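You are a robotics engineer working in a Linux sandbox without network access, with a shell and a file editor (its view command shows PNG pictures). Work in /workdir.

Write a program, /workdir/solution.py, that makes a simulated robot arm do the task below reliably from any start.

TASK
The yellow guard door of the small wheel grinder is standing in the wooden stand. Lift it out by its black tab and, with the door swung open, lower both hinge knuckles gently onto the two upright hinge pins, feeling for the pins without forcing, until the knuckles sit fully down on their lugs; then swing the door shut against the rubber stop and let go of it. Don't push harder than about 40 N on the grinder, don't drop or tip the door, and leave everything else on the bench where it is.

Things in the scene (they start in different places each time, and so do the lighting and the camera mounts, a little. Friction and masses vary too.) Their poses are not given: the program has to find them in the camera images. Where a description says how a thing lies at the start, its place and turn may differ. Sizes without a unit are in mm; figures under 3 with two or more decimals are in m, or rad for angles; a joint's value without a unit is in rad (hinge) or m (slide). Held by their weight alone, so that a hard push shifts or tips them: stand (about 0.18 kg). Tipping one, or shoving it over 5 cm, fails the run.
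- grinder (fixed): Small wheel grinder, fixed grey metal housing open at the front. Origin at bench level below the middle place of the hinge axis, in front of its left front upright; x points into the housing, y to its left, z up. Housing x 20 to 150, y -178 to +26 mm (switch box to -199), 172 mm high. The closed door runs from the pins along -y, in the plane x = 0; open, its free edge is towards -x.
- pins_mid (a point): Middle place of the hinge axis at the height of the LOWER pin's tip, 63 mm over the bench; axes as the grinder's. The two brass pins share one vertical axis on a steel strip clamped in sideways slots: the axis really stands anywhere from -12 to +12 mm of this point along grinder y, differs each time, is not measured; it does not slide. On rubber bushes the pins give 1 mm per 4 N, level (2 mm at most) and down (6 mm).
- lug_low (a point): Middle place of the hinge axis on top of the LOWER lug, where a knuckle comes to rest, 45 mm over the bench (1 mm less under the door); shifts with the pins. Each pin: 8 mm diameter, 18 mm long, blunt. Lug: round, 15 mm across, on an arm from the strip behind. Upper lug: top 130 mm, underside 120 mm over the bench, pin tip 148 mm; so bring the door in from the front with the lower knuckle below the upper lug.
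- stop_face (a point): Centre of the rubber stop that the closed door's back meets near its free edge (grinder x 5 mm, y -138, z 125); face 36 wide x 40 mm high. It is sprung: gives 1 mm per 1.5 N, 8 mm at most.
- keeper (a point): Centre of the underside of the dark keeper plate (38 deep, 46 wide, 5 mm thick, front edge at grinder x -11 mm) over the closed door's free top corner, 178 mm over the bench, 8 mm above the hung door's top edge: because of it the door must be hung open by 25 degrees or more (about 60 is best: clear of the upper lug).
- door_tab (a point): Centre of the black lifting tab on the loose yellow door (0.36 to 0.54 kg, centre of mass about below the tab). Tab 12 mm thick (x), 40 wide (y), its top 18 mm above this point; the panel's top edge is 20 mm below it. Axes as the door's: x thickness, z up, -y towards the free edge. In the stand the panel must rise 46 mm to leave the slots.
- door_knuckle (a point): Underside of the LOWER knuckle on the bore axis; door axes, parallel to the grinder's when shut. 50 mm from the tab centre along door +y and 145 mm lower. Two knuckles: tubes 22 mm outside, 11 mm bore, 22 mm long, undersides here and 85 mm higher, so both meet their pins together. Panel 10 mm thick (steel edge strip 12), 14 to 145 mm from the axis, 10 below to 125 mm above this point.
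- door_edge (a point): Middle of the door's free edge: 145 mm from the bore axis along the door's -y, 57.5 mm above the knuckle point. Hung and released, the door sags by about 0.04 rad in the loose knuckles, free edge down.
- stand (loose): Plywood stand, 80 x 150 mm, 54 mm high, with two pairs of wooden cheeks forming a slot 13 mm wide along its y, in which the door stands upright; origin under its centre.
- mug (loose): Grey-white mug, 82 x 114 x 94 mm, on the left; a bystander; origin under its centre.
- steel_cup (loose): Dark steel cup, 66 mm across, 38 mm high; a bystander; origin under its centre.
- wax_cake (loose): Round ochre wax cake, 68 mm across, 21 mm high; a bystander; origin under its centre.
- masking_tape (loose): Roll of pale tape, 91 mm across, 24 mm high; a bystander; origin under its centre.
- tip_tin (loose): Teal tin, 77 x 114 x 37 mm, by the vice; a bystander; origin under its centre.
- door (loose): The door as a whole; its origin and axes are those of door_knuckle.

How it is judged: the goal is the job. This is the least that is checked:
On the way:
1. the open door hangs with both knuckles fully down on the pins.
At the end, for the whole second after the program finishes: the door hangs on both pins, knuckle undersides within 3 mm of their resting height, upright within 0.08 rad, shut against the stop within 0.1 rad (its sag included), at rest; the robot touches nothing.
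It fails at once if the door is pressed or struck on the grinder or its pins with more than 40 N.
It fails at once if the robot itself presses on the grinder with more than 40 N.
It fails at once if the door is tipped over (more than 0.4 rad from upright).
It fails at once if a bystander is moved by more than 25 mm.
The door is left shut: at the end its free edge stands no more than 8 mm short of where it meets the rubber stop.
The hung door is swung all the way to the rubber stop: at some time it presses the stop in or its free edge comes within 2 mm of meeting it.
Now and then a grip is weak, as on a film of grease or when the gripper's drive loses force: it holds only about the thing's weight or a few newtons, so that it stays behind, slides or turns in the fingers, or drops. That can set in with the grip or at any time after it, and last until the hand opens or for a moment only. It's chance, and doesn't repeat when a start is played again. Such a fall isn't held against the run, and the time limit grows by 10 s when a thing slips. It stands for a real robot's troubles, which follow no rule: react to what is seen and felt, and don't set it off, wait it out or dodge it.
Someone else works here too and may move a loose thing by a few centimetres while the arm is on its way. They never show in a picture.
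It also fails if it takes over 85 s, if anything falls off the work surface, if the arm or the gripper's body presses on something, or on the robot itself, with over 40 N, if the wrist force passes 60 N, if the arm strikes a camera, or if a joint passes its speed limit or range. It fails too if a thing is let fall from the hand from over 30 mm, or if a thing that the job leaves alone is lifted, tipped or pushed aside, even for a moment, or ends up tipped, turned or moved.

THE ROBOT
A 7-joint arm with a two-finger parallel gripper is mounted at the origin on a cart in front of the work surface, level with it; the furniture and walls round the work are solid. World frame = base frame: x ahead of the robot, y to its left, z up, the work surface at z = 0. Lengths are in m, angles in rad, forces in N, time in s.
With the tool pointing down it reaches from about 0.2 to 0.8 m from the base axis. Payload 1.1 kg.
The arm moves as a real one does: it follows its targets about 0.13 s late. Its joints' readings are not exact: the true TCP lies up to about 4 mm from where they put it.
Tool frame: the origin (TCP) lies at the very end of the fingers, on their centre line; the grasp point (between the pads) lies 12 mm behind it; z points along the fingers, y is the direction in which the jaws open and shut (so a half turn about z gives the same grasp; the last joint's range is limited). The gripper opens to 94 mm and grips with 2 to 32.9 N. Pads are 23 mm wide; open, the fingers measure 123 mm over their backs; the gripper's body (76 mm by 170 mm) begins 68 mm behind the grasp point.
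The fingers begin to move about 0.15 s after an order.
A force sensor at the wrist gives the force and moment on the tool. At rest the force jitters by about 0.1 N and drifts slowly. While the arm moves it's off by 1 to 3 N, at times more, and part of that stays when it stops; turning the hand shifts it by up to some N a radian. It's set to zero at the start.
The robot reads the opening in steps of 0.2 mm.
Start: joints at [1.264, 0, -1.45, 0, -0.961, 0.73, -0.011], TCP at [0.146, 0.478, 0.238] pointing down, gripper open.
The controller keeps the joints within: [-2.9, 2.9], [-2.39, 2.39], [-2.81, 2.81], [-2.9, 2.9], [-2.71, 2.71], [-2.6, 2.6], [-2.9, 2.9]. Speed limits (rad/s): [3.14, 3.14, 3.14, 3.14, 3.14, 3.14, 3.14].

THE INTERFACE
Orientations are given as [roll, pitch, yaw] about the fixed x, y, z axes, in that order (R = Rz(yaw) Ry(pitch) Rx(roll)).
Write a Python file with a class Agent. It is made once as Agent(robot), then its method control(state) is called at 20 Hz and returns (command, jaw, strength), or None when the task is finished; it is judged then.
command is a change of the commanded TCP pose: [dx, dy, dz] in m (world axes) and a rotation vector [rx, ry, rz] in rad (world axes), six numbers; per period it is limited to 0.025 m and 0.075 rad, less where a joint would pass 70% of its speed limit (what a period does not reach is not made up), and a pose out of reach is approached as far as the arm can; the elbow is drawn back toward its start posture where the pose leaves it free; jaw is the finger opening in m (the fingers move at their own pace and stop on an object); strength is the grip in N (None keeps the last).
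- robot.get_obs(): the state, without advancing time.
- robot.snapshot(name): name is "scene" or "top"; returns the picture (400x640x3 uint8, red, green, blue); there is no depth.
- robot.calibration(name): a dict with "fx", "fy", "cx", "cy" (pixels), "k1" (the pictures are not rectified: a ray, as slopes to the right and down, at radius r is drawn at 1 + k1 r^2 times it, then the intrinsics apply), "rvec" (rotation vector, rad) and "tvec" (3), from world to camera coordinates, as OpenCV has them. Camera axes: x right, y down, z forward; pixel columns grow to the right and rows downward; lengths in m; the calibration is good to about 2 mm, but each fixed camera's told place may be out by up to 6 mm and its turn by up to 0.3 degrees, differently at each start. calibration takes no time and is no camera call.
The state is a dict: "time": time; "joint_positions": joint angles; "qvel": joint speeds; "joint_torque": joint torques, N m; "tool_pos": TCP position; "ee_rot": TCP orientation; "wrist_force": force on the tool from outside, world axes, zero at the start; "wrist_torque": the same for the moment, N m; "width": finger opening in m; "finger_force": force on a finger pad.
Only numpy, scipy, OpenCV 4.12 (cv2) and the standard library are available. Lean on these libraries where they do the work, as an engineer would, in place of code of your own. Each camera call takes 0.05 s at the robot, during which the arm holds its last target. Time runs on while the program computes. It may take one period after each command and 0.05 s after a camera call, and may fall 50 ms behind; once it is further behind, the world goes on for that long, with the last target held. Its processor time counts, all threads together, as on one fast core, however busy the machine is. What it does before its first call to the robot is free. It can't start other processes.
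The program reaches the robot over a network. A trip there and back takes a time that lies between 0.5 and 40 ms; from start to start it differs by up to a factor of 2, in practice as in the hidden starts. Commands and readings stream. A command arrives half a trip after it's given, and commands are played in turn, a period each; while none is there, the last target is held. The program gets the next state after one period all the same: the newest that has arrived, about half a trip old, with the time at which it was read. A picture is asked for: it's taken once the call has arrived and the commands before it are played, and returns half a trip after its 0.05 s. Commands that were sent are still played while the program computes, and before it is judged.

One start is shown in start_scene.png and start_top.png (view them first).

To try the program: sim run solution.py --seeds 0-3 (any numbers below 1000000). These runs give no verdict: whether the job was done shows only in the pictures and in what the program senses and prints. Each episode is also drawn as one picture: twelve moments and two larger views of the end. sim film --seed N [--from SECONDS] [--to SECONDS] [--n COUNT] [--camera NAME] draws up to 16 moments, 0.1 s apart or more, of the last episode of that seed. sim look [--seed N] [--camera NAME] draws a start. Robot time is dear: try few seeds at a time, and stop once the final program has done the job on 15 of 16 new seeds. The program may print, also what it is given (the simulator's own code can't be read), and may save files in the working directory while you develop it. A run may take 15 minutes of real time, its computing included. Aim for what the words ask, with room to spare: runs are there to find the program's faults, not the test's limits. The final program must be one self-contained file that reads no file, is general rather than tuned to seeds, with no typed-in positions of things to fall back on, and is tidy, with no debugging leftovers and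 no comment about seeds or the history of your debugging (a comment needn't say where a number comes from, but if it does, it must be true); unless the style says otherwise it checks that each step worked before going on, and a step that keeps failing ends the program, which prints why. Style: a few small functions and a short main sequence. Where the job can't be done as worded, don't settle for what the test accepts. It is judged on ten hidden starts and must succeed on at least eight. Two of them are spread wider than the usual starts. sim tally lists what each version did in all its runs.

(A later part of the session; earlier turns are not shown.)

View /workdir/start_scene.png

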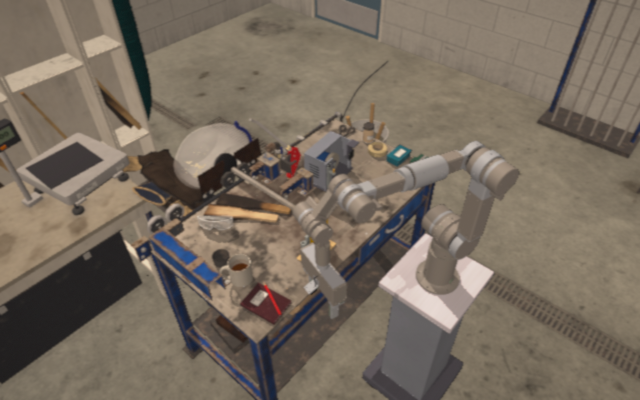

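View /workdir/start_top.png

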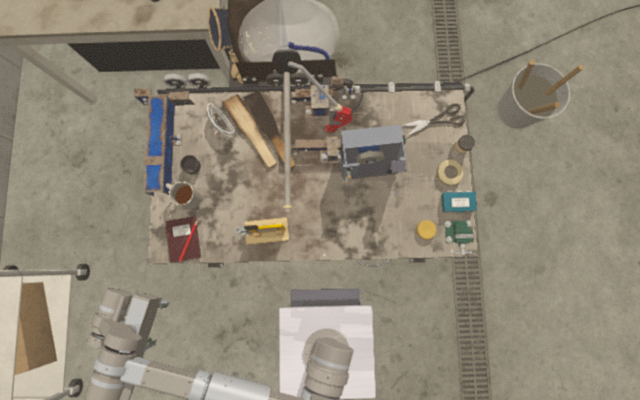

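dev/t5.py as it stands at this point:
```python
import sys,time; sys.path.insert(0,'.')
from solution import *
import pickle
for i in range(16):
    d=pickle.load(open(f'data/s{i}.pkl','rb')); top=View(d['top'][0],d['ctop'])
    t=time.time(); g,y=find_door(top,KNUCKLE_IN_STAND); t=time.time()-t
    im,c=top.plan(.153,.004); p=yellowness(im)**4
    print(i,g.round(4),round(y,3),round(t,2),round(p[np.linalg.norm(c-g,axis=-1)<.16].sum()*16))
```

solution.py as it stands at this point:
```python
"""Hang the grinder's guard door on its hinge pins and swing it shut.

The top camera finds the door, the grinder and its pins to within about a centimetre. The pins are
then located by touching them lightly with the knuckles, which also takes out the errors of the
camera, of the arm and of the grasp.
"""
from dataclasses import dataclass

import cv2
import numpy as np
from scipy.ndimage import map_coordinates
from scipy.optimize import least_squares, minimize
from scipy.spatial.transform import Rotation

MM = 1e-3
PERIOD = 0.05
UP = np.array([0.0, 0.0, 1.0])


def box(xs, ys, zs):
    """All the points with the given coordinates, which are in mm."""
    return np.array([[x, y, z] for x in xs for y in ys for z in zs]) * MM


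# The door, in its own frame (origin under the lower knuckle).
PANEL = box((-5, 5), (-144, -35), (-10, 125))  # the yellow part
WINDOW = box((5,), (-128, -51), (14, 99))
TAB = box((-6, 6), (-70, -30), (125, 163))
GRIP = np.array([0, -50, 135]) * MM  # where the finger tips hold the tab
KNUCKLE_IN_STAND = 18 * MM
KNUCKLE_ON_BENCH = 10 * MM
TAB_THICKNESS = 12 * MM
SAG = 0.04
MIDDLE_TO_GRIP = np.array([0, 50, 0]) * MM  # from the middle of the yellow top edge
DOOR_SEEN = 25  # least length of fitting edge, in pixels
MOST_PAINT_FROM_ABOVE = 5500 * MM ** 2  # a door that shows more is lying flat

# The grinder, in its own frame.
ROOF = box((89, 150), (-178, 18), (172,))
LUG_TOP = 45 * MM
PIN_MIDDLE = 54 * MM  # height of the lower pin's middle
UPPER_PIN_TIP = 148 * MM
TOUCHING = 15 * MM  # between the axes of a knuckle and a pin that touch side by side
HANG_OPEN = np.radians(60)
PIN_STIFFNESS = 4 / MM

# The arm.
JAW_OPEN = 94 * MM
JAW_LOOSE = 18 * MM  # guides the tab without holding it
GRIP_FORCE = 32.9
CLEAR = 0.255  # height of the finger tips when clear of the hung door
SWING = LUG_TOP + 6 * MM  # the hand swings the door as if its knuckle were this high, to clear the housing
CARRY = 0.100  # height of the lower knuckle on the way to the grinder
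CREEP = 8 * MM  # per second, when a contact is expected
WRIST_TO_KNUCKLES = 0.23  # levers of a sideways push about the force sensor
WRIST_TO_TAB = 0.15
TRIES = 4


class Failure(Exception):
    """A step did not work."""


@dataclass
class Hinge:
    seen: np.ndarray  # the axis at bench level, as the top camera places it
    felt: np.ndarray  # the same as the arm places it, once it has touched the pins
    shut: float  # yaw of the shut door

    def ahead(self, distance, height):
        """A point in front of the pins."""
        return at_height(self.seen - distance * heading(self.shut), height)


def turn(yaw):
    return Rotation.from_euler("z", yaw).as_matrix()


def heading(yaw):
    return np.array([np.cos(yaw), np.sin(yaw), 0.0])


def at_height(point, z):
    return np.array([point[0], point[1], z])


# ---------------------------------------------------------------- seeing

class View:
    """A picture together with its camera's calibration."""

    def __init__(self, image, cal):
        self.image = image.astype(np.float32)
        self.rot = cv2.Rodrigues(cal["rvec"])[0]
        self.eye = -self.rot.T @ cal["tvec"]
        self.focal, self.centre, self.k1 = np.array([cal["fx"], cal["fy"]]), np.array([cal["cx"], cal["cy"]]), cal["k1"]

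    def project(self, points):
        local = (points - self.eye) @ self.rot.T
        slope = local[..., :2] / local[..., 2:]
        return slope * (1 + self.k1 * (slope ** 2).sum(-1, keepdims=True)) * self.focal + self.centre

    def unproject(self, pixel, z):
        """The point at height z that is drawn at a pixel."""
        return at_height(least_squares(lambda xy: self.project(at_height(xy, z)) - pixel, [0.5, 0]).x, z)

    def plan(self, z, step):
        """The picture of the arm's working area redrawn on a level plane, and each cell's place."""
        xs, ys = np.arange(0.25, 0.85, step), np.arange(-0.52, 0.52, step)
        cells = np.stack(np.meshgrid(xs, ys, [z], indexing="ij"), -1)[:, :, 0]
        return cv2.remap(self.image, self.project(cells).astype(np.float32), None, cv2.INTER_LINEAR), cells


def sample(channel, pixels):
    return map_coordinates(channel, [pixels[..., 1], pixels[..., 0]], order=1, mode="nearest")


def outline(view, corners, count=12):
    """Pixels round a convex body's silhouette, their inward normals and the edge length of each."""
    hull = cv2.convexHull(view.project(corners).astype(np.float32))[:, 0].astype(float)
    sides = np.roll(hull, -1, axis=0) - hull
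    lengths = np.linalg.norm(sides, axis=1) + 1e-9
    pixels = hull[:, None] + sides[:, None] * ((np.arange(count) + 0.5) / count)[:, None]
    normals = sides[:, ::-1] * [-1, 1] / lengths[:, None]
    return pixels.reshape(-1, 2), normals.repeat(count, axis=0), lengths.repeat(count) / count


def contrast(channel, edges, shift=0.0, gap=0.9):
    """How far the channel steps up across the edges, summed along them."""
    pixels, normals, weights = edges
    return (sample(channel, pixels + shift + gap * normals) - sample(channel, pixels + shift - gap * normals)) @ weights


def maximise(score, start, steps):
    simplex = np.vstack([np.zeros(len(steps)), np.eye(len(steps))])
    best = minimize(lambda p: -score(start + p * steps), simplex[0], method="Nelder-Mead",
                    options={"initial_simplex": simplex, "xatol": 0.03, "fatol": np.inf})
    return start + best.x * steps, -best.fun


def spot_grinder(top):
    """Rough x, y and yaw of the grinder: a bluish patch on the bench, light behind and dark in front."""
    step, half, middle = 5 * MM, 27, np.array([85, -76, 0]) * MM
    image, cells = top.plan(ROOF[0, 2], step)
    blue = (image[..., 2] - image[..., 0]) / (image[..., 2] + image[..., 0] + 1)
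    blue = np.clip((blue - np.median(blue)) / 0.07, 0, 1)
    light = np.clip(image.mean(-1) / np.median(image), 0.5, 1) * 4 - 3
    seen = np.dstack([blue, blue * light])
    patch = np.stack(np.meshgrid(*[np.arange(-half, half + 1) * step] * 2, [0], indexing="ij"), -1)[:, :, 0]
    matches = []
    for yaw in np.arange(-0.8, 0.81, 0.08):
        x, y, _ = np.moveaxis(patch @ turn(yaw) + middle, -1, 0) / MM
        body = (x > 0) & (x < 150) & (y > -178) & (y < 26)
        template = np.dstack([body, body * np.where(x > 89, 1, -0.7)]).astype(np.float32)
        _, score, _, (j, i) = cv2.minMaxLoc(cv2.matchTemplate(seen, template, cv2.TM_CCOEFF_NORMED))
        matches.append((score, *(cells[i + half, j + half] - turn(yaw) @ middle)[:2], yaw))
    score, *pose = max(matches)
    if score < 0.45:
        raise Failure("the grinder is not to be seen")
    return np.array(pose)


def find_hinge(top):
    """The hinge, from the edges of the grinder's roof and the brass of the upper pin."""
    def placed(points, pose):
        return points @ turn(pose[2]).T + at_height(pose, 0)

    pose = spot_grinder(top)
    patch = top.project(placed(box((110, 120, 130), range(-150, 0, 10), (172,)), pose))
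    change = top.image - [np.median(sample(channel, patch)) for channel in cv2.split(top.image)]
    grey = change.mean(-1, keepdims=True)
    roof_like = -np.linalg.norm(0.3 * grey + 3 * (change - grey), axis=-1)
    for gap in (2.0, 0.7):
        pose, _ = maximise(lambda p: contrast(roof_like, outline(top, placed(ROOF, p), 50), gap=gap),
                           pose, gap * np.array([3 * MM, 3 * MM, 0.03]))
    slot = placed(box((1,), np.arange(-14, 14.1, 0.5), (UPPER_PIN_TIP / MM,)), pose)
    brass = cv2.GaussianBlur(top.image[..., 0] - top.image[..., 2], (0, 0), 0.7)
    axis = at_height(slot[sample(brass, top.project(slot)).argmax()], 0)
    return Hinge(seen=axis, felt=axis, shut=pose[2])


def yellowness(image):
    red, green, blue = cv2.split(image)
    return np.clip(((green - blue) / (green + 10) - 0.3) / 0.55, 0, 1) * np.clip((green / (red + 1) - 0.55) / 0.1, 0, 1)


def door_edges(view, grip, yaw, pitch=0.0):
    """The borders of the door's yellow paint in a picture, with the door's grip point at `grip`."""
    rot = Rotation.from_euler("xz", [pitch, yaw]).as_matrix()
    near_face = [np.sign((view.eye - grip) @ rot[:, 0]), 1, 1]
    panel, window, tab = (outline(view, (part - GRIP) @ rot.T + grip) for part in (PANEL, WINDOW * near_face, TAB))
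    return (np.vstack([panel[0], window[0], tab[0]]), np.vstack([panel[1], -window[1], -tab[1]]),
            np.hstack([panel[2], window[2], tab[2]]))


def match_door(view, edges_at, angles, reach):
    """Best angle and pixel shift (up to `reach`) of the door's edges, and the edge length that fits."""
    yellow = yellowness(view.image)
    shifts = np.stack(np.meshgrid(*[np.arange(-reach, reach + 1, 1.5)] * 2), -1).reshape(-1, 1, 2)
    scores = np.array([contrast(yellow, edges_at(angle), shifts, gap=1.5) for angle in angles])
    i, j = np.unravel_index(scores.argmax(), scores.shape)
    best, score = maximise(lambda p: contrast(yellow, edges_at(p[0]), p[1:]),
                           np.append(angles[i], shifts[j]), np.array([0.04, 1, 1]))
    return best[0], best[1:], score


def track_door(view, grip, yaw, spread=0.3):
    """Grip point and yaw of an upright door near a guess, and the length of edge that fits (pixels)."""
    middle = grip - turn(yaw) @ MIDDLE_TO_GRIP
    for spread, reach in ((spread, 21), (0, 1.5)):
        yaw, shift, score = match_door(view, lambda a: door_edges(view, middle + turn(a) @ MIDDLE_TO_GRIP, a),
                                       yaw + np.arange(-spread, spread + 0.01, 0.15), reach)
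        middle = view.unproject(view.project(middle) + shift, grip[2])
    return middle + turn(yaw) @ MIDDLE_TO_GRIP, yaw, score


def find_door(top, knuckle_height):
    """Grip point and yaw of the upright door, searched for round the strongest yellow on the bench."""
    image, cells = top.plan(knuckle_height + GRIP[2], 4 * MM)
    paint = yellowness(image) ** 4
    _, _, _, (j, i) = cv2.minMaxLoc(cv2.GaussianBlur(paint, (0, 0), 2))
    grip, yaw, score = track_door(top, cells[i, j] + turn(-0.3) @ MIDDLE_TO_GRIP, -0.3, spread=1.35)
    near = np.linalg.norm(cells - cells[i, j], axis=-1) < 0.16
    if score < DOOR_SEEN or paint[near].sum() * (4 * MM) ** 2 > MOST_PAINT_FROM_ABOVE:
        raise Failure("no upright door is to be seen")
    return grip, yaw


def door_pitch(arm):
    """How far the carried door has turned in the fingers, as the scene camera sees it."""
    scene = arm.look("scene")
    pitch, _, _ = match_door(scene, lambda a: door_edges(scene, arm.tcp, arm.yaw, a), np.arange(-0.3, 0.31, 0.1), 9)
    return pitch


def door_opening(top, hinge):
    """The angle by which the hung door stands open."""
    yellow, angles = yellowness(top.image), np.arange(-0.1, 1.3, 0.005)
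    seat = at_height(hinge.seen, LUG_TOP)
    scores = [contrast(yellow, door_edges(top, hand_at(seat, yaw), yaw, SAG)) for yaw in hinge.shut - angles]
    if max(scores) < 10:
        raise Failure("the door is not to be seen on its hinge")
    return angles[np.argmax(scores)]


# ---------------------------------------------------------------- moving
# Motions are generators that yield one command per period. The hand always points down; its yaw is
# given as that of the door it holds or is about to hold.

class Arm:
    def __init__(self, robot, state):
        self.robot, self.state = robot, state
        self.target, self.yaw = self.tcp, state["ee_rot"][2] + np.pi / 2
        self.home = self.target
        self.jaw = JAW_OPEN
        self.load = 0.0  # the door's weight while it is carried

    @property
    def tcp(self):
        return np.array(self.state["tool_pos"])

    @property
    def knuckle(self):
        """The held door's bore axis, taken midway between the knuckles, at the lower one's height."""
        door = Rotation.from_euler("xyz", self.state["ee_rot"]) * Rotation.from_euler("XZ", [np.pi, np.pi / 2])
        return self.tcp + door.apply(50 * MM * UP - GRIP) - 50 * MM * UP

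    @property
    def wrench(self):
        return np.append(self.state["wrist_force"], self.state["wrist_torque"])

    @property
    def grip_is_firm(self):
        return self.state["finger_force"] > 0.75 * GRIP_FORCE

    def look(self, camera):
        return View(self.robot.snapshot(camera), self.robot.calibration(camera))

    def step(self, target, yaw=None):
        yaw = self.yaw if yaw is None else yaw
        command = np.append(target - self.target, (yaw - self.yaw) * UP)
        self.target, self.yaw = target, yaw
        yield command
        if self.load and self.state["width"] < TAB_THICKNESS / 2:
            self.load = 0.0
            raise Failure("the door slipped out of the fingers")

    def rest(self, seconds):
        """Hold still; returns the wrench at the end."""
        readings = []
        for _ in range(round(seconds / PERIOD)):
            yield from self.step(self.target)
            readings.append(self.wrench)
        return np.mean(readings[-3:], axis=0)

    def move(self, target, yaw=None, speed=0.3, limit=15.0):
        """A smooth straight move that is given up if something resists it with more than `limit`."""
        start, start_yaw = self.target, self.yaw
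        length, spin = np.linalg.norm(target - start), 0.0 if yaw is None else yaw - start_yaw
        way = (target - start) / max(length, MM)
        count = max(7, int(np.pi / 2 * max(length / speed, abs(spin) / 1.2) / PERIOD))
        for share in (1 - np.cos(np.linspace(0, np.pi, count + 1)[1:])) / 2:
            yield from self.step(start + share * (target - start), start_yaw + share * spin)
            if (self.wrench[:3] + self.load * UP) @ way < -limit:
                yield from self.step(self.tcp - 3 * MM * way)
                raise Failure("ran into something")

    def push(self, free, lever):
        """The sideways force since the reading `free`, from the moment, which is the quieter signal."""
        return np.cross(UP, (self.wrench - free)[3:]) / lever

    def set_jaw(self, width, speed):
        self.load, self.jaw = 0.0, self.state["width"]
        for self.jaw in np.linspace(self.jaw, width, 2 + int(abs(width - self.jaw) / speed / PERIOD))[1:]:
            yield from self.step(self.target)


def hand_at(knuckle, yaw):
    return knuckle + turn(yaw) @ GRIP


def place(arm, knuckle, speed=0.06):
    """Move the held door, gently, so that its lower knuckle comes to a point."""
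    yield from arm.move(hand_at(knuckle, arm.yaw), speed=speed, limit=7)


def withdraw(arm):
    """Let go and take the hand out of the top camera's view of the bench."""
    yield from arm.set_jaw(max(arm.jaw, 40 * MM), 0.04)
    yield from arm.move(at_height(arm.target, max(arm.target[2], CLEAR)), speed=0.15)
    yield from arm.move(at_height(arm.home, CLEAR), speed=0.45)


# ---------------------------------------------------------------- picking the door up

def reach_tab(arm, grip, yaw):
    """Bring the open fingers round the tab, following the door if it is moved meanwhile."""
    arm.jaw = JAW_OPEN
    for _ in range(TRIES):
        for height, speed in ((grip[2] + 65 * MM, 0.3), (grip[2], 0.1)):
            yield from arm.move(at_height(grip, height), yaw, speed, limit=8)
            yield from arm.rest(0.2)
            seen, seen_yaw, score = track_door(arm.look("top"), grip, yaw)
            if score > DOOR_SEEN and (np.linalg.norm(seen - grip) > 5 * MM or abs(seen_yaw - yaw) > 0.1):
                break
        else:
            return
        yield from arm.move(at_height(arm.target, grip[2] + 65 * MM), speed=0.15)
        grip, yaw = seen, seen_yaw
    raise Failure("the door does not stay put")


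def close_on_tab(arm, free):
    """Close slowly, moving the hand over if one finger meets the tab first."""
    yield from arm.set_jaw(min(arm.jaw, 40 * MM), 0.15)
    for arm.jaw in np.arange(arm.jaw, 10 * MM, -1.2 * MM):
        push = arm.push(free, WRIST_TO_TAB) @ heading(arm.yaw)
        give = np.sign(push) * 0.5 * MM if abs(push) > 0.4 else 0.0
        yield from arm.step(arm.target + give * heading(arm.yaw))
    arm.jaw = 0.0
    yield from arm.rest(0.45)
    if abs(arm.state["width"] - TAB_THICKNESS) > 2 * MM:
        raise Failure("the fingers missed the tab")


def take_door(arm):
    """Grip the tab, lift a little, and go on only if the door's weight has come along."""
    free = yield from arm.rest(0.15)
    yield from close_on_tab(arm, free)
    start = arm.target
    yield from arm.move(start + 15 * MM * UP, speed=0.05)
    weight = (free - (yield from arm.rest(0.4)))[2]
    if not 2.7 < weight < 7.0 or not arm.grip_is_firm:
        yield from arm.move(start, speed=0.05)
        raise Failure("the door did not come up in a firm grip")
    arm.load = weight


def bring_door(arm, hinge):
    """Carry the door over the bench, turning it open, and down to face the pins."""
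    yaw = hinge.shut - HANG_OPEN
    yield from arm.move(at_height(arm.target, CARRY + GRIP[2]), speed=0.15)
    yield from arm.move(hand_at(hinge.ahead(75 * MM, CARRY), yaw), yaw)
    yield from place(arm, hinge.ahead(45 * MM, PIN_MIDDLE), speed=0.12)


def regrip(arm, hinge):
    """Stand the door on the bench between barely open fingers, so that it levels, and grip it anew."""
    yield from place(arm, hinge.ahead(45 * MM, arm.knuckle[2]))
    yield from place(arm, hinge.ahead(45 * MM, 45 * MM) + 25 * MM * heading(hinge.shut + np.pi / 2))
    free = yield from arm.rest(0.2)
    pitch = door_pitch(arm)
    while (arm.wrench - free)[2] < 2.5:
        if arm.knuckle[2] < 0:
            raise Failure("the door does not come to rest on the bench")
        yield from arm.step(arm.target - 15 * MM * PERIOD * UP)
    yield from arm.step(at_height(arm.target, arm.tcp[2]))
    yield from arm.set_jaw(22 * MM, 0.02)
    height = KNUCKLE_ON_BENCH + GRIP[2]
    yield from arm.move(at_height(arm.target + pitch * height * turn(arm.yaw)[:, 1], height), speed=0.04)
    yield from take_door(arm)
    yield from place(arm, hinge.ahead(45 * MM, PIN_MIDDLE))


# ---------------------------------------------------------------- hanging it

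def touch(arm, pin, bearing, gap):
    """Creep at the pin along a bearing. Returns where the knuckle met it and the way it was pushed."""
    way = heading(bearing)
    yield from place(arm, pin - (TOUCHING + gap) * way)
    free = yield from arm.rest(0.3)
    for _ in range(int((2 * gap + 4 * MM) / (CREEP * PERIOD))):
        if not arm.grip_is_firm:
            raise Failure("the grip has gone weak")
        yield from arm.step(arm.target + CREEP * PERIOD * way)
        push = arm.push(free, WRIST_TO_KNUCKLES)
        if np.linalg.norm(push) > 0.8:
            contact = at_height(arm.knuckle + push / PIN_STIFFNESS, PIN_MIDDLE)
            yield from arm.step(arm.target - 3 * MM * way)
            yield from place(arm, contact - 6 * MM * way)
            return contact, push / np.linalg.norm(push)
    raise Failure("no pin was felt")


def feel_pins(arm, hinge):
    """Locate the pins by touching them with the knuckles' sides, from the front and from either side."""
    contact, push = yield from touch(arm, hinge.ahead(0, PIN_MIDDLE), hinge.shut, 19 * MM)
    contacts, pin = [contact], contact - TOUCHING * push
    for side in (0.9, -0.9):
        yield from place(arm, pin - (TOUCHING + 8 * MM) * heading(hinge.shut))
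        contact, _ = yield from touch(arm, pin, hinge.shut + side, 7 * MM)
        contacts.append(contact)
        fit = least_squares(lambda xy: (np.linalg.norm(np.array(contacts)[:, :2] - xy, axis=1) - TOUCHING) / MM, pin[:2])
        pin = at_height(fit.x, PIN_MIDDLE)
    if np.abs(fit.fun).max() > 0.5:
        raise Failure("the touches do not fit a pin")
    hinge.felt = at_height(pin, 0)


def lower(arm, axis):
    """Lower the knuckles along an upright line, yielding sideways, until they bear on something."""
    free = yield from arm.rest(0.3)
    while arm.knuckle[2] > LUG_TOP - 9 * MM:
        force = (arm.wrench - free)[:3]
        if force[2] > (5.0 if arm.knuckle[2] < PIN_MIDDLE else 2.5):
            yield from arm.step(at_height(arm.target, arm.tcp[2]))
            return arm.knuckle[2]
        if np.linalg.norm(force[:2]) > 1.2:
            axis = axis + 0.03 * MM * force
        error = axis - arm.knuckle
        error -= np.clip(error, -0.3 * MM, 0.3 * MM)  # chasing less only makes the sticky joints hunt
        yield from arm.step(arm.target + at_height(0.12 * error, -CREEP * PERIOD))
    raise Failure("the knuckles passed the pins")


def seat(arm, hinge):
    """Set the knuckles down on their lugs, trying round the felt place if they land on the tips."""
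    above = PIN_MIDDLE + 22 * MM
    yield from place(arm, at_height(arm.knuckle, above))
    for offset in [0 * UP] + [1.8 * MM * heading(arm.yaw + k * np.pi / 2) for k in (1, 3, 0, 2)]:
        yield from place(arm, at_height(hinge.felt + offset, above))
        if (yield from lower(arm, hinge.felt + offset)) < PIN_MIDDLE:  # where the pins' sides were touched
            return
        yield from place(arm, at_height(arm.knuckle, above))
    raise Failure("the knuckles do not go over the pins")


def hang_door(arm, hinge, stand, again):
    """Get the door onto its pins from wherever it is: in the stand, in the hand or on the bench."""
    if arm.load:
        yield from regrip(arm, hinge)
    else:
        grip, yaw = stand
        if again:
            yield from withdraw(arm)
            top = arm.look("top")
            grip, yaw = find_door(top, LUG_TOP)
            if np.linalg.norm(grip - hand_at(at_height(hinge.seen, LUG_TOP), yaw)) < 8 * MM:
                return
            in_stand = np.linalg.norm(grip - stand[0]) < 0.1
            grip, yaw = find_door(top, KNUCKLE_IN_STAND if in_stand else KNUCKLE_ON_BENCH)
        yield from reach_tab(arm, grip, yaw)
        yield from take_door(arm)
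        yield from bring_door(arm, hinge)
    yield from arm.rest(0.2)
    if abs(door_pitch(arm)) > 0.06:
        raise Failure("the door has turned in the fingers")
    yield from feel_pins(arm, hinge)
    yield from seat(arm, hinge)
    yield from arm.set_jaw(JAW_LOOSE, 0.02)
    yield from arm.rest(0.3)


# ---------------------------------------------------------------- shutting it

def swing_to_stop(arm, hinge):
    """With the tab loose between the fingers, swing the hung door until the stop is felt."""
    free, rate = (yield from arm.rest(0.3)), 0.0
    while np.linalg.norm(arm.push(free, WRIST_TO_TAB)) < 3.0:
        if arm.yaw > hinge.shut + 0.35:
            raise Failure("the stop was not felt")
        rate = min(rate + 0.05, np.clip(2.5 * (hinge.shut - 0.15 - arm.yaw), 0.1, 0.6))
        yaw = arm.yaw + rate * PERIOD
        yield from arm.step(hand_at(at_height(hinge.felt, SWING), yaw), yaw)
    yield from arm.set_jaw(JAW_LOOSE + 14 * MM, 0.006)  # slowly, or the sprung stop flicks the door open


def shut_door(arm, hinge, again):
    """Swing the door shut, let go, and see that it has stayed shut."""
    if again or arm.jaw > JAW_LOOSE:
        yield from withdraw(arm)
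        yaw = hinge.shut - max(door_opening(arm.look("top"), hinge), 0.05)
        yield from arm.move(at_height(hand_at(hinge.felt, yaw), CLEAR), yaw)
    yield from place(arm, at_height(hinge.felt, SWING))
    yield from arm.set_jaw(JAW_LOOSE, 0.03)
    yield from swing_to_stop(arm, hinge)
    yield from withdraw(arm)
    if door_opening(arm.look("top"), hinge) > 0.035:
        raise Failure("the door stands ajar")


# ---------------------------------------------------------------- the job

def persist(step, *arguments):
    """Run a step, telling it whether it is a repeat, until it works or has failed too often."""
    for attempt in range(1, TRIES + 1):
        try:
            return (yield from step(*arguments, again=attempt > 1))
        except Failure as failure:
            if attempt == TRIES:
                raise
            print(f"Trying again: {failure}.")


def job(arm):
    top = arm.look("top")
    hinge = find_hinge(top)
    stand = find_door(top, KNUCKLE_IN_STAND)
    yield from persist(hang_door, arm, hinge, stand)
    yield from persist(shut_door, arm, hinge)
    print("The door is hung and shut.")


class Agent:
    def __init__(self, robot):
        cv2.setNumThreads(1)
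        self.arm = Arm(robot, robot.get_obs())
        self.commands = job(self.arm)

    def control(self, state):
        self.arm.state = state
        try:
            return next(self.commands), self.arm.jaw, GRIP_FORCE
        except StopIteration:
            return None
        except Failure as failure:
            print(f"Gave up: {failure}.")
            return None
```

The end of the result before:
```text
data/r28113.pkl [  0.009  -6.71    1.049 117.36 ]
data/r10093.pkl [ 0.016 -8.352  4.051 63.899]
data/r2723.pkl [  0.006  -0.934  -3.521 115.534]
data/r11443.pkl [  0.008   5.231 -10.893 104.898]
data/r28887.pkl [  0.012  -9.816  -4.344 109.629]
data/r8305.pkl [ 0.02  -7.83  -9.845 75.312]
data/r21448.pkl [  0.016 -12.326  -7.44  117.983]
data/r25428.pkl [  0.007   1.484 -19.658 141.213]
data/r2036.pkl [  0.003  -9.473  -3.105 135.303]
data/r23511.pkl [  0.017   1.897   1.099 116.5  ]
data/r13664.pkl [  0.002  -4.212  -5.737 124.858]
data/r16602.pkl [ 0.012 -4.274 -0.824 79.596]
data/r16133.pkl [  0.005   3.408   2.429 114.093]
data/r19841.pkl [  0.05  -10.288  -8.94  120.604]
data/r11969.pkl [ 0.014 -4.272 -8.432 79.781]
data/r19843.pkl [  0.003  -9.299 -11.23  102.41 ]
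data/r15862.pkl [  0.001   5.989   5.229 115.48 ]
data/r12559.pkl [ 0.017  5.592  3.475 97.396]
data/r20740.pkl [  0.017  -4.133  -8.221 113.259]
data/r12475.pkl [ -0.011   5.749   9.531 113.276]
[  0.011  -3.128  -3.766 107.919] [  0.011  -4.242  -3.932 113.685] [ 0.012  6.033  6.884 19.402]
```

```bash
cd /workdir; python3 - <<'E'
s=open('solution.py').read()
def rep(a,b):
    global s
    assert a in s,a
    s=s.replace(a,b)
rep('    return middle + turn(yaw) @ MIDDLE_TO_GRIP, yaw, score','    return middle + turn(yaw) @ (MIDDLE_TO_GRIP - FIT_BIAS), yaw, score')
rep('DOOR_SEEN = 25','FIT_BIAS = np.array([0, 3, 0]) * MM  # mean error of the door\'s place as fitted from above\nDOOR_SEEN = 25')
rep('np.arange(0.25, 0.85, step), np.arange(-0.52, 0.52, step)','np.arange(0.25, 0.9, step), np.arange(-0.52, 0.52, step)')
rep('hinge.ahead(75 * MM, CARRY)','hinge.ahead(90 * MM, CARRY)')
rep('''    pitch, _, _ = match_door(''','''    pitch, _, score = match_door(''')
rep('''    return pitch
''','''    return pitch if score > DOOR_SEEN else 0.0
''')
rep('''    pitch = door_pitch(arm)
    while''','''    while''')
rep('''    yield from arm.set_jaw(22 * MM, 0.02)
''','''    yield from arm.rest(0.25)
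    pitch = door_pitch(arm)
    yield from arm.set_jaw(22 * MM, 0.02)
''')
rep('''    yield from arm.rest(0.2)
    if abs(door_pitch(arm)) > 0.06:
        raise Failure("the door has turned in the fingers")
''','')
rep('''    yield from place(arm, hinge.ahead(45 * MM, PIN_MIDDLE), speed=0.12)
''','''    yield from place(arm, hinge.ahead(45 * MM, PIN_MIDDLE), speed=0.12)
    yield from arm.rest(0.2)
    if abs(door_pitch(arm)) > 0.035:
        raise Failure("the door has turned in the fingers")
''')
rep('''    for offset in [0 * UP] + [1.8 * MM * heading(arm.yaw + k * np.pi / 2) for k in (1, 3, 0, 2)]:
        yield from place(arm, at_height(hinge.felt + offset, above))
        if (yield from lower(arm, hinge.felt + offset)) < PIN_MIDDLE:  # where the pins' sides were touched
''','''    for deeper in (0.0, 1.2 * MM, -1.0 * MM):
        axis = hinge.felt + deeper * turn(arm.yaw)[:, 1]
        yield from place(arm, at_height(axis, above))
        if (yield from lower(arm, axis)) < PIN_MIDDLE:  # the pins were felt at this height, so their tips are above
''')
rep('trying round the felt place if','trying beside the felt place if')
rep('''    for yaws, reach in''','') if 'for yaws, reach in' in s else None
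rep('''    print("The door is hung and shut.")''','''    print("The door is hung and shut.")''')
# split the lost-door search out of hang_door
a=s.index('def hang_door'); b=s.index('    yield from feel_pins(arm, hinge)')
s=s[:a]+'''def find_lost_door(top, hinge, in_stand):
    """Grip point and yaw of a door that the hand has lost, or None if it hangs on the pins."""
    grip, yaw = find_door(top, LUG_TOP)
    if np.linalg.norm(grip - hand_at(at_height(hinge.seen, LUG_TOP), yaw)) < 8 * MM:
        return None
    return find_door(top, KNUCKLE_IN_STAND if np.linalg.norm(grip - in_stand[0]) < 0.1 else KNUCKLE_ON_BENCH)


def hang_door(arm, hinge, in_stand, again):
    """Get the door onto its pins from wherever it is: in the stand, in the hand or on the bench."""
    if arm.load:
        yield from regrip(arm, hinge)
    else:
        door = in_stand
        if again:
            yield from withdraw(arm)
            door = find_lost_door(arm.look("top"), hinge, in_stand)
            if door is None:
                return
        yield from reach_tab(arm, *door)
        yield from take_door(arm)
        yield from bring_door(arm, hinge)
'''+s[b:]
rep('''    stand = find_door(top, KNUCKLE_IN_STAND)
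    yield from persist(hang_door, arm, hinge, stand)''','''    in_stand = find_door(top, KNUCKLE_IN_STAND)
    yield from persist(hang_door, arm, hinge, in_stand)''')
rep('''    if again or arm.jaw > JAW_LOOSE:
''','''    if again or arm.jaw > JAW_LOOSE:  # the fingers are no longer round the tab
''')
rep('''        yield from arm.step(hand_at(at_height(hinge.felt, SWING), yaw), yaw)
''','''        yield from arm.step(hand_at(at_height(hinge.felt, SWING), yaw), yaw)
''')
rep('''    return at_height(least_squares''','''    return at_height(least_squares''') if '    return at_height(least_squares' in s else None
rep('''    def unproject(self, pixel, z):
        """The point at height z that is drawn at a pixel."""
        return at_height(least_squares(lambda xy: self.project(at_height(xy, z)) - pixel, [0.5, 0]).x, z)
''','''    def shifted(self, point, shift):
        """The point at the same height that is drawn `shift` pixels from the given one."""
        pixel = self.project(point) + shift
        return at_height(least_squares(lambda xy: self.project(at_height(xy, point[2])) - pixel, point[:2]).x, point[2])
''')
rep('view.unproject(view.project(middle) + shift, grip[2])','view.shifted(middle, shift)')
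rep('''        self.focal, self.centre, self.k1 = np.array([cal["fx"], cal["fy"]]), np.array([cal["cx"], cal["cy"]]), cal["k1"]
''','''        self.focal, self.centre, self.k1 = (cal["fx"], cal["fy"]), (cal["cx"], cal["cy"]), cal["k1"]
''')
open('solution.py','w').write(s)
E
cat >> dev/t5.py <<'E'
    h=find_hinge(top); print('    ',h.seen.round(4),round(h.shut,3))
E
python3 dev/t5.py | paste - -; awk 'length>120{print FILENAME": "FNR}' solution.py; cat solution.py
```

```text
0 [0.5233 0.3434 0.153 ] 0.069 0.52 1099	     [ 0.5577 -0.1141  0.    ] -0.198
1 [0.4155 0.346  0.153 ] 0.369 0.54 1112	     [ 0.5405 -0.044   0.    ] 0.182
2 [0.4783 0.3523 0.153 ] 0.124 0.39 889	     [ 0.5325 -0.1131  0.    ] -0.163
3 [0.4013 0.3264 0.153 ] 0.251 0.47 853	     [ 0.5155 -0.1384  0.    ] 0.037
4 [0.443  0.3029 0.153 ] 0.03 0.36 897	     [ 0.5674 -0.0887  0.    ] -0.172
5 [0.5123 0.3478 0.153 ] -0.437 0.45 796	     [ 0.5615 -0.0707  0.    ] -0.089
6 [0.4472 0.2793 0.153 ] 0.229 0.47 563	     [ 0.5487 -0.1018  0.    ] -0.047
7 [0.4878 0.2613 0.153 ] -0.072 0.52 886	     [ 0.554  -0.0551  0.    ] -0.109
8 [0.5506 0.2625 0.153 ] -0.296 0.45 1038	     [ 0.5289 -0.0371  0.    ] 0.122
9 [0.6016 0.3086 0.153 ] -0.212 0.37 1088	     [ 0.5752 -0.1106  0.    ] 0.112
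10 [0.4433 0.2152 0.153 ] -0.438 0.53 563	     [ 0.5746 -0.1252  0.    ] -0.144
11 [0.479  0.3436 0.153 ] 0.281 0.43 1194	     [ 0.5078 -0.1047  0.    ] -0.187
12 [0.4087 0.3228 0.153 ] 0.331 0.4 979	     [ 0.5251 -0.046   0.    ] -0.131
13 [0.5743 0.3457 0.153 ] 0.406 0.37 818	     [ 0.5729 -0.0633  0.    ] -0.094
14 [0.5535 0.3169 0.153 ] 0.346 0.41 1624	     [ 0.5197 -0.037   0.    ] -0.185
15 [0.4813 0.2856 0.153 ] 0.234 0.5 618	     [ 0.5573 -0.0549  0.    ] -0.185
solution.py: 439
"""Hang the grinder's guard door on its hinge pins and swing it shut.

The top camera finds the door, the grinder and its pins to within about a centimetre. The pins are
then located by touching them lightly with the knuckles, which also takes out the errors of the
camera, of the arm and of the grasp.
"""
from dataclasses import dataclass

import cv2
import numpy as np
from scipy.ndimage import map_coordinates
from scipy.optimize import least_squares, minimize
from scipy.spatial.transform import Rotation

MM = 1e-3
PERIOD = 0.05
UP = np.array([0.0, 0.0, 1.0])


def box(xs, ys, zs):
    """All the points with the given coordinates, which are in mm."""
    return np.array([[x, y, z] for x in xs for y in ys for z in zs]) * MM


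# The door, in its own frame (origin under the lower knuckle).
PANEL = box((-5, 5), (-144, -35), (-10, 125))  # the yellow part
WINDOW = box((5,), (-128, -51), (14, 99))
TAB = box((-6, 6), (-70, -30), (125, 163))
GRIP = np.array([0, -50, 135]) * MM  # where the finger tips hold the tab
KNUCKLE_IN_STAND = 18 * MM
KNUCKLE_ON_BENCH = 10 * MM
TAB_THICKNESS = 12 * MM
SAG = 0.04
MIDDLE_TO_GRIP = np.array([0, 50, 0]) * MM  # from the middle of the yellow top edge
FIT_BIAS = np.array([0, 3, 0]) * MM  # mean error of the door's place as fitted from above
DOOR_SEEN = 25  # least length of fitting edge, in pixels
MOST_PAINT_FROM_ABOVE = 5500 * MM ** 2  # a door that shows more is lying flat

# The grinder, in its own frame.
ROOF = box((89, 150), (-178, 18), (172,))
LUG_TOP = 45 * MM
PIN_MIDDLE = 54 * MM  # height of the lower pin's middle
UPPER_PIN_TIP = 148 * MM
TOUCHING = 15 * MM  # between the axes of a knuckle and a pin that touch side by side
HANG_OPEN = np.radians(60)
PIN_STIFFNESS = 4 / MM

# The arm.
JAW_OPEN = 94 * MM
JAW_LOOSE = 18 * MM  # guides the tab without holding it
GRIP_FORCE = 32.9
CLEAR = 0.255  # height of the finger tips when clear of the hung door
SWING = LUG_TOP + 6 * MM  # the hand swings the door as if its knuckle were this high, to clear the housing
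CARRY = 0.100  # height of the lower knuckle on the way to the grinder
CREEP = 8 * MM  # per second, when a contact is expected
WRIST_TO_KNUCKLES = 0.23  # levers of a sideways push about the force sensor
WRIST_TO_TAB = 0.15
TRIES = 4


class Failure(Exception):
    """A step did not work."""


@dataclass
class Hinge:
    seen: np.ndarray  # the axis at bench level, as the top camera places it
    felt: np.ndarray  # the same as the arm places it, once it has touched the pins
    shut: float  # yaw of the shut door

    def ahead(self, distance, height):
        """A point in front of the pins."""
        return at_height(self.seen - distance * heading(self.shut), height)


def turn(yaw):
    return Rotation.from_euler("z", yaw).as_matrix()


def heading(yaw):
    return np.array([np.cos(yaw), np.sin(yaw), 0.0])


def at_height(point, z):
    return np.array([point[0], point[1], z])


# ---------------------------------------------------------------- seeing

class View:
    """A picture together with its camera's calibration."""

    def __init__(self, image, cal):
        self.image = image.astype(np.float32)
        self.rot = cv2.Rodrigues(cal["rvec"])[0]
        self.eye = -self.rot.T @ cal["tvec"]
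        self.focal, self.centre, self.k1 = (cal["fx"], cal["fy"]), (cal["cx"], cal["cy"]), cal["k1"]

    def project(self, points):
        local = (points - self.eye) @ self.rot.T
        slope = local[..., :2] / local[..., 2:]
        return slope * (1 + self.k1 * (slope ** 2).sum(-1, keepdims=True)) * self.focal + self.centre

    def shifted(self, point, shift):
        """The point at the same height that is drawn `shift` pixels from the given one."""
        pixel = self.project(point) + shift
        return at_height(least_squares(lambda xy: self.project(at_height(xy, point[2])) - pixel, point[:2]).x, point[2])

    def plan(self, z, step):
        """The picture of the arm's working area redrawn on a level plane, and each cell's place."""
        xs, ys = np.arange(0.25, 0.9, step), np.arange(-0.52, 0.52, step)
        cells = np.stack(np.meshgrid(xs, ys, [z], indexing="ij"), -1)[:, :, 0]
        return cv2.remap(self.image, self.project(cells).astype(np.float32), None, cv2.INTER_LINEAR), cells


def sample(channel, pixels):
    return map_coordinates(channel, [pixels[..., 1], pixels[..., 0]], order=1, mode="nearest")


def outline(view, corners, count=12):
    """Pixels round a convex body's silhouette, their inward normals and the edge length of each."""
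    hull = cv2.convexHull(view.project(corners).astype(np.float32))[:, 0].astype(float)
    sides = np.roll(hull, -1, axis=0) - hull
    lengths = np.linalg.norm(sides, axis=1) + 1e-9
    pixels = hull[:, None] + sides[:, None] * ((np.arange(count) + 0.5) / count)[:, None]
    normals = sides[:, ::-1] * [-1, 1] / lengths[:, None]
    return pixels.reshape(-1, 2), normals.repeat(count, axis=0), lengths.repeat(count) / count


def contrast(channel, edges, shift=0.0, gap=0.9):
    """How far the channel steps up across the edges, summed along them."""
    pixels, normals, weights = edges
    return (sample(channel, pixels + shift + gap * normals) - sample(channel, pixels + shift - gap * normals)) @ weights


def maximise(score, start, steps):
    simplex = np.vstack([np.zeros(len(steps)), np.eye(len(steps))])
    best = minimize(lambda p: -score(start + p * steps), simplex[0], method="Nelder-Mead",
                    options={"initial_simplex": simplex, "xatol": 0.03, "fatol": np.inf})
    return start + best.x * steps, -best.fun


def spot_grinder(top):
    """Rough x, y and yaw of the grinder: a bluish patch on the bench, light behind and dark in front."""
    step, half, middle = 5 * MM, 27, np.array([85, -76, 0]) * MM
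    image, cells = top.plan(ROOF[0, 2], step)
    blue = (image[..., 2] - image[..., 0]) / (image[..., 2] + image[..., 0] + 1)
    blue = np.clip((blue - np.median(blue)) / 0.07, 0, 1)
    light = np.clip(image.mean(-1) / np.median(image), 0.5, 1) * 4 - 3
    seen = np.dstack([blue, blue * light])
    patch = np.stack(np.meshgrid(*[np.arange(-half, half + 1) * step] * 2, [0], indexing="ij"), -1)[:, :, 0]
    matches = []
    for yaw in np.arange(-0.8, 0.81, 0.08):
        x, y, _ = np.moveaxis(patch @ turn(yaw) + middle, -1, 0) / MM
        body = (x > 0) & (x < 150) & (y > -178) & (y < 26)
        template = np.dstack([body, body * np.where(x > 89, 1, -0.7)]).astype(np.float32)
        _, score, _, (j, i) = cv2.minMaxLoc(cv2.matchTemplate(seen, template, cv2.TM_CCOEFF_NORMED))
        matches.append((score, *(cells[i + half, j + half] - turn(yaw) @ middle)[:2], yaw))
    score, *pose = max(matches)
    if score < 0.45:
        raise Failure("the grinder is not to be seen")
    return np.array(pose)


def find_hinge(top):
    """The hinge, from the edges of the grinder's roof and the brass of the upper pin."""
    def placed(points, pose):
        return points @ turn(pose[2]).T + at_height(pose, 0)

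    pose = spot_grinder(top)
    patch = top.project(placed(box((110, 120, 130), range(-150, 0, 10), (172,)), pose))
    change = top.image - [np.median(sample(channel, patch)) for channel in cv2.split(top.image)]
    grey = change.mean(-1, keepdims=True)
    roof_like = -np.linalg.norm(0.3 * grey + 3 * (change - grey), axis=-1)
    for gap in (2.0, 0.7):
        pose, _ = maximise(lambda p: contrast(roof_like, outline(top, placed(ROOF, p), 50), gap=gap),
                           pose, gap * np.array([3 * MM, 3 * MM, 0.03]))
    slot = placed(box((1,), np.arange(-14, 14.1, 0.5), (UPPER_PIN_TIP / MM,)), pose)
    brass = cv2.GaussianBlur(top.image[..., 0] - top.image[..., 2], (0, 0), 0.7)
    axis = at_height(slot[sample(brass, top.project(slot)).argmax()], 0)
    return Hinge(seen=axis, felt=axis, shut=pose[2])


def yellowness(image):
    red, green, blue = cv2.split(image)
    return np.clip(((green - blue) / (green + 10) - 0.3) / 0.55, 0, 1) * np.clip((green / (red + 1) - 0.55) / 0.1, 0, 1)


def door_edges(view, grip, yaw, pitch=0.0):
    """The borders of the door's yellow paint in a picture, with the door's grip point at `grip`."""
    rot = Rotation.from_euler("xz", [pitch, yaw]).as_matrix()
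    near_face = [np.sign((view.eye - grip) @ rot[:, 0]), 1, 1]
    panel, window, tab = (outline(view, (part - GRIP) @ rot.T + grip) for part in (PANEL, WINDOW * near_face, TAB))
    return (np.vstack([panel[0], window[0], tab[0]]), np.vstack([panel[1], -window[1], -tab[1]]),
            np.hstack([panel[2], window[2], tab[2]]))


def match_door(view, edges_at, angles, reach):
    """Best angle and pixel shift (up to `reach`) of the door's edges, and the edge length that fits."""
    yellow = yellowness(view.image)
    shifts = np.stack(np.meshgrid(*[np.arange(-reach, reach + 1, 1.5)] * 2), -1).reshape(-1, 1, 2)
    scores = np.array([contrast(yellow, edges_at(angle), shifts, gap=1.5) for angle in angles])
    i, j = np.unravel_index(scores.argmax(), scores.shape)
    best, score = maximise(lambda p: contrast(yellow, edges_at(p[0]), p[1:]),
                           np.append(angles[i], shifts[j]), np.array([0.04, 1, 1]))
    return best[0], best[1:], score


def track_door(view, grip, yaw, spread=0.3):
    """Grip point and yaw of an upright door near a guess, and the length of edge that fits (pixels)."""
    middle = grip - turn(yaw) @ MIDDLE_TO_GRIP
    for spread, reach in ((spread, 21), (0, 1.5)):
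        yaw, shift, score = match_door(view, lambda a: door_edges(view, middle + turn(a) @ MIDDLE_TO_GRIP, a),
                                       yaw + np.arange(-spread, spread + 0.01, 0.15), reach)
        middle = view.shifted(middle, shift)
    return middle + turn(yaw) @ (MIDDLE_TO_GRIP - FIT_BIAS), yaw, score


def find_door(top, knuckle_height):
    """Grip point and yaw of the upright door, searched for round the strongest yellow on the bench."""
    image, cells = top.plan(knuckle_height + GRIP[2], 4 * MM)
    paint = yellowness(image) ** 4
    _, _, _, (j, i) = cv2.minMaxLoc(cv2.GaussianBlur(paint, (0, 0), 2))
    grip, yaw, score = track_door(top, cells[i, j] + turn(-0.3) @ MIDDLE_TO_GRIP, -0.3, spread=1.35)
    near = np.linalg.norm(cells - cells[i, j], axis=-1) < 0.16
    if score < DOOR_SEEN or paint[near].sum() * (4 * MM) ** 2 > MOST_PAINT_FROM_ABOVE:
        raise Failure("no upright door is to be seen")
    return grip, yaw


def door_pitch(arm):
    """How far the carried door has turned in the fingers, as the scene camera sees it."""
    scene = arm.look("scene")
    pitch, _, score = match_door(scene, lambda a: door_edges(scene, arm.tcp, arm.yaw, a), np.arange(-0.3, 0.31, 0.1), 9)
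    return pitch if score > DOOR_SEEN else 0.0


def door_opening(top, hinge):
    """The angle by which the hung door stands open."""
    yellow, angles = yellowness(top.image), np.arange(-0.1, 1.3, 0.005)
    seat = at_height(hinge.seen, LUG_TOP)
    scores = [contrast(yellow, door_edges(top, hand_at(seat, yaw), yaw, SAG)) for yaw in hinge.shut - angles]
    if max(scores) < 10:
        raise Failure("the door is not to be seen on its hinge")
    return angles[np.argmax(scores)]


# ---------------------------------------------------------------- moving
# Motions are generators that yield one command per period. The hand always points down; its yaw is
# given as that of the door it holds or is about to hold.

class Arm:
    def __init__(self, robot, state):
        self.robot, self.state = robot, state
        self.target, self.yaw = self.tcp, state["ee_rot"][2] + np.pi / 2
        self.home = self.target
        self.jaw = JAW_OPEN
        self.load = 0.0  # the door's weight while it is carried

    @property
    def tcp(self):
        return np.array(self.state["tool_pos"])

    @property
    def knuckle(self):
        """The held door's bore axis, taken midway between the knuckles, at the lower one's height."""
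        door = Rotation.from_euler("xyz", self.state["ee_rot"]) * Rotation.from_euler("XZ", [np.pi, np.pi / 2])
        return self.tcp + door.apply(50 * MM * UP - GRIP) - 50 * MM * UP

    @property
    def wrench(self):
        return np.append(self.state["wrist_force"], self.state["wrist_torque"])

    @property
    def grip_is_firm(self):
        return self.state["finger_force"] > 0.75 * GRIP_FORCE

    def look(self, camera):
        return View(self.robot.snapshot(camera), self.robot.calibration(camera))

    def step(self, target, yaw=None):
        yaw = self.yaw if yaw is None else yaw
        command = np.append(target - self.target, (yaw - self.yaw) * UP)
        self.target, self.yaw = target, yaw
        yield command
        if self.load and self.state["width"] < TAB_THICKNESS / 2:
            self.load = 0.0
            raise Failure("the door slipped out of the fingers")

    def rest(self, seconds):
        """Hold still; returns the wrench at the end."""
        readings = []
        for _ in range(round(seconds / PERIOD)):
            yield from self.step(self.target)
            readings.append(self.wrench)
        return np.mean(readings[-3:], axis=0)

    def move(self, target, yaw=None, speed=0.3, limit=15.0):
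        """A smooth straight move that is given up if something resists it with more than `limit`."""
        start, start_yaw = self.target, self.yaw
        length, spin = np.linalg.norm(target - start), 0.0 if yaw is None else yaw - start_yaw
        way = (target - start) / max(length, MM)
        count = max(7, int(np.pi / 2 * max(length / speed, abs(spin) / 1.2) / PERIOD))
        for share in (1 - np.cos(np.linspace(0, np.pi, count + 1)[1:])) / 2:
            yield from self.step(start + share * (target - start), start_yaw + share * spin)
            if (self.wrench[:3] + self.load * UP) @ way < -limit:
                yield from self.step(self.tcp - 3 * MM * way)
                raise Failure("ran into something")

    def push(self, free, lever):
        """The sideways force since the reading `free`, from the moment, which is the quieter signal."""
        return np.cross(UP, (self.wrench - free)[3:]) / lever

    def set_jaw(self, width, speed):
        self.load, self.jaw = 0.0, self.state["width"]
        for self.jaw in np.linspace(self.jaw, width, 2 + int(abs(width - self.jaw) / speed / PERIOD))[1:]:
            yield from self.step(self.target)


def hand_at(knuckle, yaw):
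    return knuckle + turn(yaw) @ GRIP


def place(arm, knuckle, speed=0.06):
    """Move the held door, gently, so that its lower knuckle comes to a point."""
    yield from arm.move(hand_at(knuckle, arm.yaw), speed=speed, limit=7)


def withdraw(arm):
    """Let go and take the hand out of the top camera's view of the bench."""
    yield from arm.set_jaw(max(arm.jaw, 40 * MM), 0.04)
    yield from arm.move(at_height(arm.target, max(arm.target[2], CLEAR)), speed=0.15)
    yield from arm.move(at_height(arm.home, CLEAR), speed=0.45)


# ---------------------------------------------------------------- picking the door up

def reach_tab(arm, grip, yaw):
    """Bring the open fingers round the tab, following the door if it is moved meanwhile."""
    arm.jaw = JAW_OPEN
    for _ in range(TRIES):
        for height, speed in ((grip[2] + 65 * MM, 0.3), (grip[2], 0.1)):
            yield from arm.move(at_height(grip, height), yaw, speed, limit=8)
            yield from arm.rest(0.2)
            seen, seen_yaw, score = track_door(arm.look("top"), grip, yaw)
            if score > DOOR_SEEN and (np.linalg.norm(seen - grip) > 5 * MM or abs(seen_yaw - yaw) > 0.1):
                break
        else:
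            return
        yield from arm.move(at_height(arm.target, grip[2] + 65 * MM), speed=0.15)
        grip, yaw = seen, seen_yaw
    raise Failure("the door does not stay put")


def close_on_tab(arm, free):
    """Close slowly, moving the hand over if one finger meets the tab first."""
    yield from arm.set_jaw(min(arm.jaw, 40 * MM), 0.15)
    for arm.jaw in np.arange(arm.jaw, 10 * MM, -1.2 * MM):
        push = arm.push(free, WRIST_TO_TAB) @ heading(arm.yaw)
        give = np.sign(push) * 0.5 * MM if abs(push) > 0.4 else 0.0
        yield from arm.step(arm.target + give * heading(arm.yaw))
    arm.jaw = 0.0
    yield from arm.rest(0.45)
    if abs(arm.state["width"] - TAB_THICKNESS) > 2 * MM:
        raise Failure("the fingers missed the tab")


def take_door(arm):
    """Grip the tab, lift a little, and go on only if the door's weight has come along."""
    free = yield from arm.rest(0.15)
    yield from close_on_tab(arm, free)
    start = arm.target
    yield from arm.move(start + 15 * MM * UP, speed=0.05)
    weight = (free - (yield from arm.rest(0.4)))[2]
    if not 2.7 < weight < 7.0 or not arm.grip_is_firm:
        yield from arm.move(start, speed=0.05)
        raise Failure("the door did not come up in a firm grip")
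    arm.load = weight


def bring_door(arm, hinge):
    """Carry the door over the bench, turning it open, and down to face the pins."""
    yaw = hinge.shut - HANG_OPEN
    yield from arm.move(at_height(arm.target, CARRY + GRIP[2]), speed=0.15)
    yield from arm.move(hand_at(hinge.ahead(90 * MM, CARRY), yaw), yaw)
    yield from place(arm, hinge.ahead(45 * MM, PIN_MIDDLE), speed=0.12)
    yield from arm.rest(0.2)
    if abs(door_pitch(arm)) > 0.035:
        raise Failure("the door has turned in the fingers")


def regrip(arm, hinge):
    """Stand the door on the bench between barely open fingers, so that it levels, and grip it anew."""
    yield from place(arm, hinge.ahead(45 * MM, arm.knuckle[2]))
    yield from place(arm, hinge.ahead(45 * MM, 45 * MM) + 25 * MM * heading(hinge.shut + np.pi / 2))
    free = yield from arm.rest(0.2)
    while (arm.wrench - free)[2] < 2.5:
        if arm.knuckle[2] < 0:
            raise Failure("the door does not come to rest on the bench")
        yield from arm.step(arm.target - 15 * MM * PERIOD * UP)
    yield from arm.step(at_height(arm.target, arm.tcp[2]))
    yield from arm.rest(0.25)
    pitch = door_pitch(arm)
    yield from arm.set_jaw(22 * MM, 0.02)
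    height = KNUCKLE_ON_BENCH + GRIP[2]
    yield from arm.move(at_height(arm.target + pitch * height * turn(arm.yaw)[:, 1], height), speed=0.04)
    yield from take_door(arm)
    yield from place(arm, hinge.ahead(45 * MM, PIN_MIDDLE))


# ---------------------------------------------------------------- hanging it

def touch(arm, pin, bearing, gap):
    """Creep at the pin along a bearing. Returns where the knuckle met it and the way it was pushed."""
    way = heading(bearing)
    yield from place(arm, pin - (TOUCHING + gap) * way)
    free = yield from arm.rest(0.3)
    for _ in range(int((2 * gap + 4 * MM) / (CREEP * PERIOD))):
        if not arm.grip_is_firm:
            raise Failure("the grip has gone weak")
        yield from arm.step(arm.target + CREEP * PERIOD * way)
        push = arm.push(free, WRIST_TO_KNUCKLES)
        if np.linalg.norm(push) > 0.8:
            contact = at_height(arm.knuckle + push / PIN_STIFFNESS, PIN_MIDDLE)
            yield from arm.step(arm.target - 3 * MM * way)
            yield from place(arm, contact - 6 * MM * way)
            return contact, push / np.linalg.norm(push)
    raise Failure("no pin was felt")


def feel_pins(arm, hinge):
    """Locate the pins by touching them with the knuckles' sides, from the front and from either side."""
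    contact, push = yield from touch(arm, hinge.ahead(0, PIN_MIDDLE), hinge.shut, 19 * MM)
    contacts, pin = [contact], contact - TOUCHING * push
    for side in (0.9, -0.9):
        yield from place(arm, pin - (TOUCHING + 8 * MM) * heading(hinge.shut))
        contact, _ = yield from touch(arm, pin, hinge.shut + side, 7 * MM)
        contacts.append(contact)
        fit = least_squares(lambda xy: (np.linalg.norm(np.array(contacts)[:, :2] - xy, axis=1) - TOUCHING) / MM, pin[:2])
        pin = at_height(fit.x, PIN_MIDDLE)
    if np.abs(fit.fun).max() > 0.5:
        raise Failure("the touches do not fit a pin")
    hinge.felt = at_height(pin, 0)


def lower(arm, axis):
    """Lower the knuckles along an upright line, yielding sideways, until they bear on something."""
    free = yield from arm.rest(0.3)
    while arm.knuckle[2] > LUG_TOP - 9 * MM:
        force = (arm.wrench - free)[:3]
        if force[2] > (5.0 if arm.knuckle[2] < PIN_MIDDLE else 2.5):
            yield from arm.step(at_height(arm.target, arm.tcp[2]))
            return arm.knuckle[2]
        if np.linalg.norm(force[:2]) > 1.2:
            axis = axis + 0.03 * MM * force
        error = axis - arm.knuckle
        error -= np.clip(error, -0.3 * MM, 0.3 * MM)  # chasing less only makes the sticky joints hunt
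        yield from arm.step(arm.target + at_height(0.12 * error, -CREEP * PERIOD))
    raise Failure("the knuckles passed the pins")


def seat(arm, hinge):
    """Set the knuckles down on their lugs, trying beside the felt place if they land on the tips."""
    above = PIN_MIDDLE + 22 * MM
    yield from place(arm, at_height(arm.knuckle, above))
    for deeper in (0.0, 1.2 * MM, -1.0 * MM):
        axis = hinge.felt + deeper * turn(arm.yaw)[:, 1]
        yield from place(arm, at_height(axis, above))
        if (yield from lower(arm, axis)) < PIN_MIDDLE:  # the pins were felt at this height, so their tips are above
            return
        yield from place(arm, at_height(arm.knuckle, above))
    raise Failure("the knuckles do not go over the pins")


def find_lost_door(top, hinge, in_stand):
    """Grip point and yaw of a door that the hand has lost, or None if it hangs on the pins."""
    grip, yaw = find_door(top, LUG_TOP)
    if np.linalg.norm(grip - hand_at(at_height(hinge.seen, LUG_TOP), yaw)) < 8 * MM:
        return None
    return find_door(top, KNUCKLE_IN_STAND if np.linalg.norm(grip - in_stand[0]) < 0.1 else KNUCKLE_ON_BENCH)


def hang_door(arm, hinge, in_stand, again):
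    """Get the door onto its pins from wherever it is: in the stand, in the hand or on the bench."""
    if arm.load:
        yield from regrip(arm, hinge)
    else:
        door = in_stand
        if again:
            yield from withdraw(arm)
            door = find_lost_door(arm.look("top"), hinge, in_stand)
            if door is None:
                return
        yield from reach_tab(arm, *door)
        yield from take_door(arm)
        yield from bring_door(arm, hinge)
    yield from feel_pins(arm, hinge)
    yield from seat(arm, hinge)
    yield from arm.set_jaw(JAW_LOOSE, 0.02)
    yield from arm.rest(0.3)


# ---------------------------------------------------------------- shutting it

def swing_to_stop(arm, hinge):
    """With the tab loose between the fingers, swing the hung door until the stop is felt."""
    free, rate = (yield from arm.rest(0.3)), 0.0
    while np.linalg.norm(arm.push(free, WRIST_TO_TAB)) < 3.0:
        if arm.yaw > hinge.shut + 0.35:
            raise Failure("the stop was not felt")
        rate = min(rate + 0.05, np.clip(2.5 * (hinge.shut - 0.15 - arm.yaw), 0.1, 0.6))
        yaw = arm.yaw + rate * PERIOD
        yield from arm.step(hand_at(at_height(hinge.felt, SWING), yaw), yaw)
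    yield from arm.set_jaw(JAW_LOOSE + 14 * MM, 0.006)  # slowly, or the sprung stop flicks the door open


def shut_door(arm, hinge, again):
    """Swing the door shut, let go, and see that it has stayed shut."""
    if again or arm.jaw > JAW_LOOSE:  # the fingers are no longer round the tab
        yield from withdraw(arm)
        yaw = hinge.shut - max(door_opening(arm.look("top"), hinge), 0.05)
        yield from arm.move(at_height(hand_at(hinge.felt, yaw), CLEAR), yaw)
    yield from place(arm, at_height(hinge.felt, SWING))
    yield from arm.set_jaw(JAW_LOOSE, 0.03)
    yield from swing_to_stop(arm, hinge)
    yield from withdraw(arm)
    if door_opening(arm.look("top"), hinge) > 0.035:
        raise Failure("the door stands ajar")


# ---------------------------------------------------------------- the job

def persist(step, *arguments):
    """Run a step, telling it whether it is a repeat, until it works or has failed too often."""
    for attempt in range(1, TRIES + 1):
        try:
            return (yield from step(*arguments, again=attempt > 1))
        except Failure as failure:
            if attempt == TRIES:
                raise
            print(f"Trying again: {failure}.")


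def job(arm):
    top = arm.look("top")
    hinge = find_hinge(top)
    in_stand = find_door(top, KNUCKLE_IN_STAND)
    yield from persist(hang_door, arm, hinge, in_stand)
    yield from persist(shut_door, arm, hinge)
    print("The door is hung and shut.")


class Agent:
    def __init__(self, robot):
        cv2.setNumThreads(1)
        self.arm = Arm(robot, robot.get_obs())
        self.commands = job(self.arm)

    def control(self, state):
        self.arm.state = state
        try:
            return next(self.commands), self.arm.jaw, GRIP_FORCE
        except StopIteration:
            return None
        except Failure as failure:
            print(f"Gave up: {failure}.")
            return None
```

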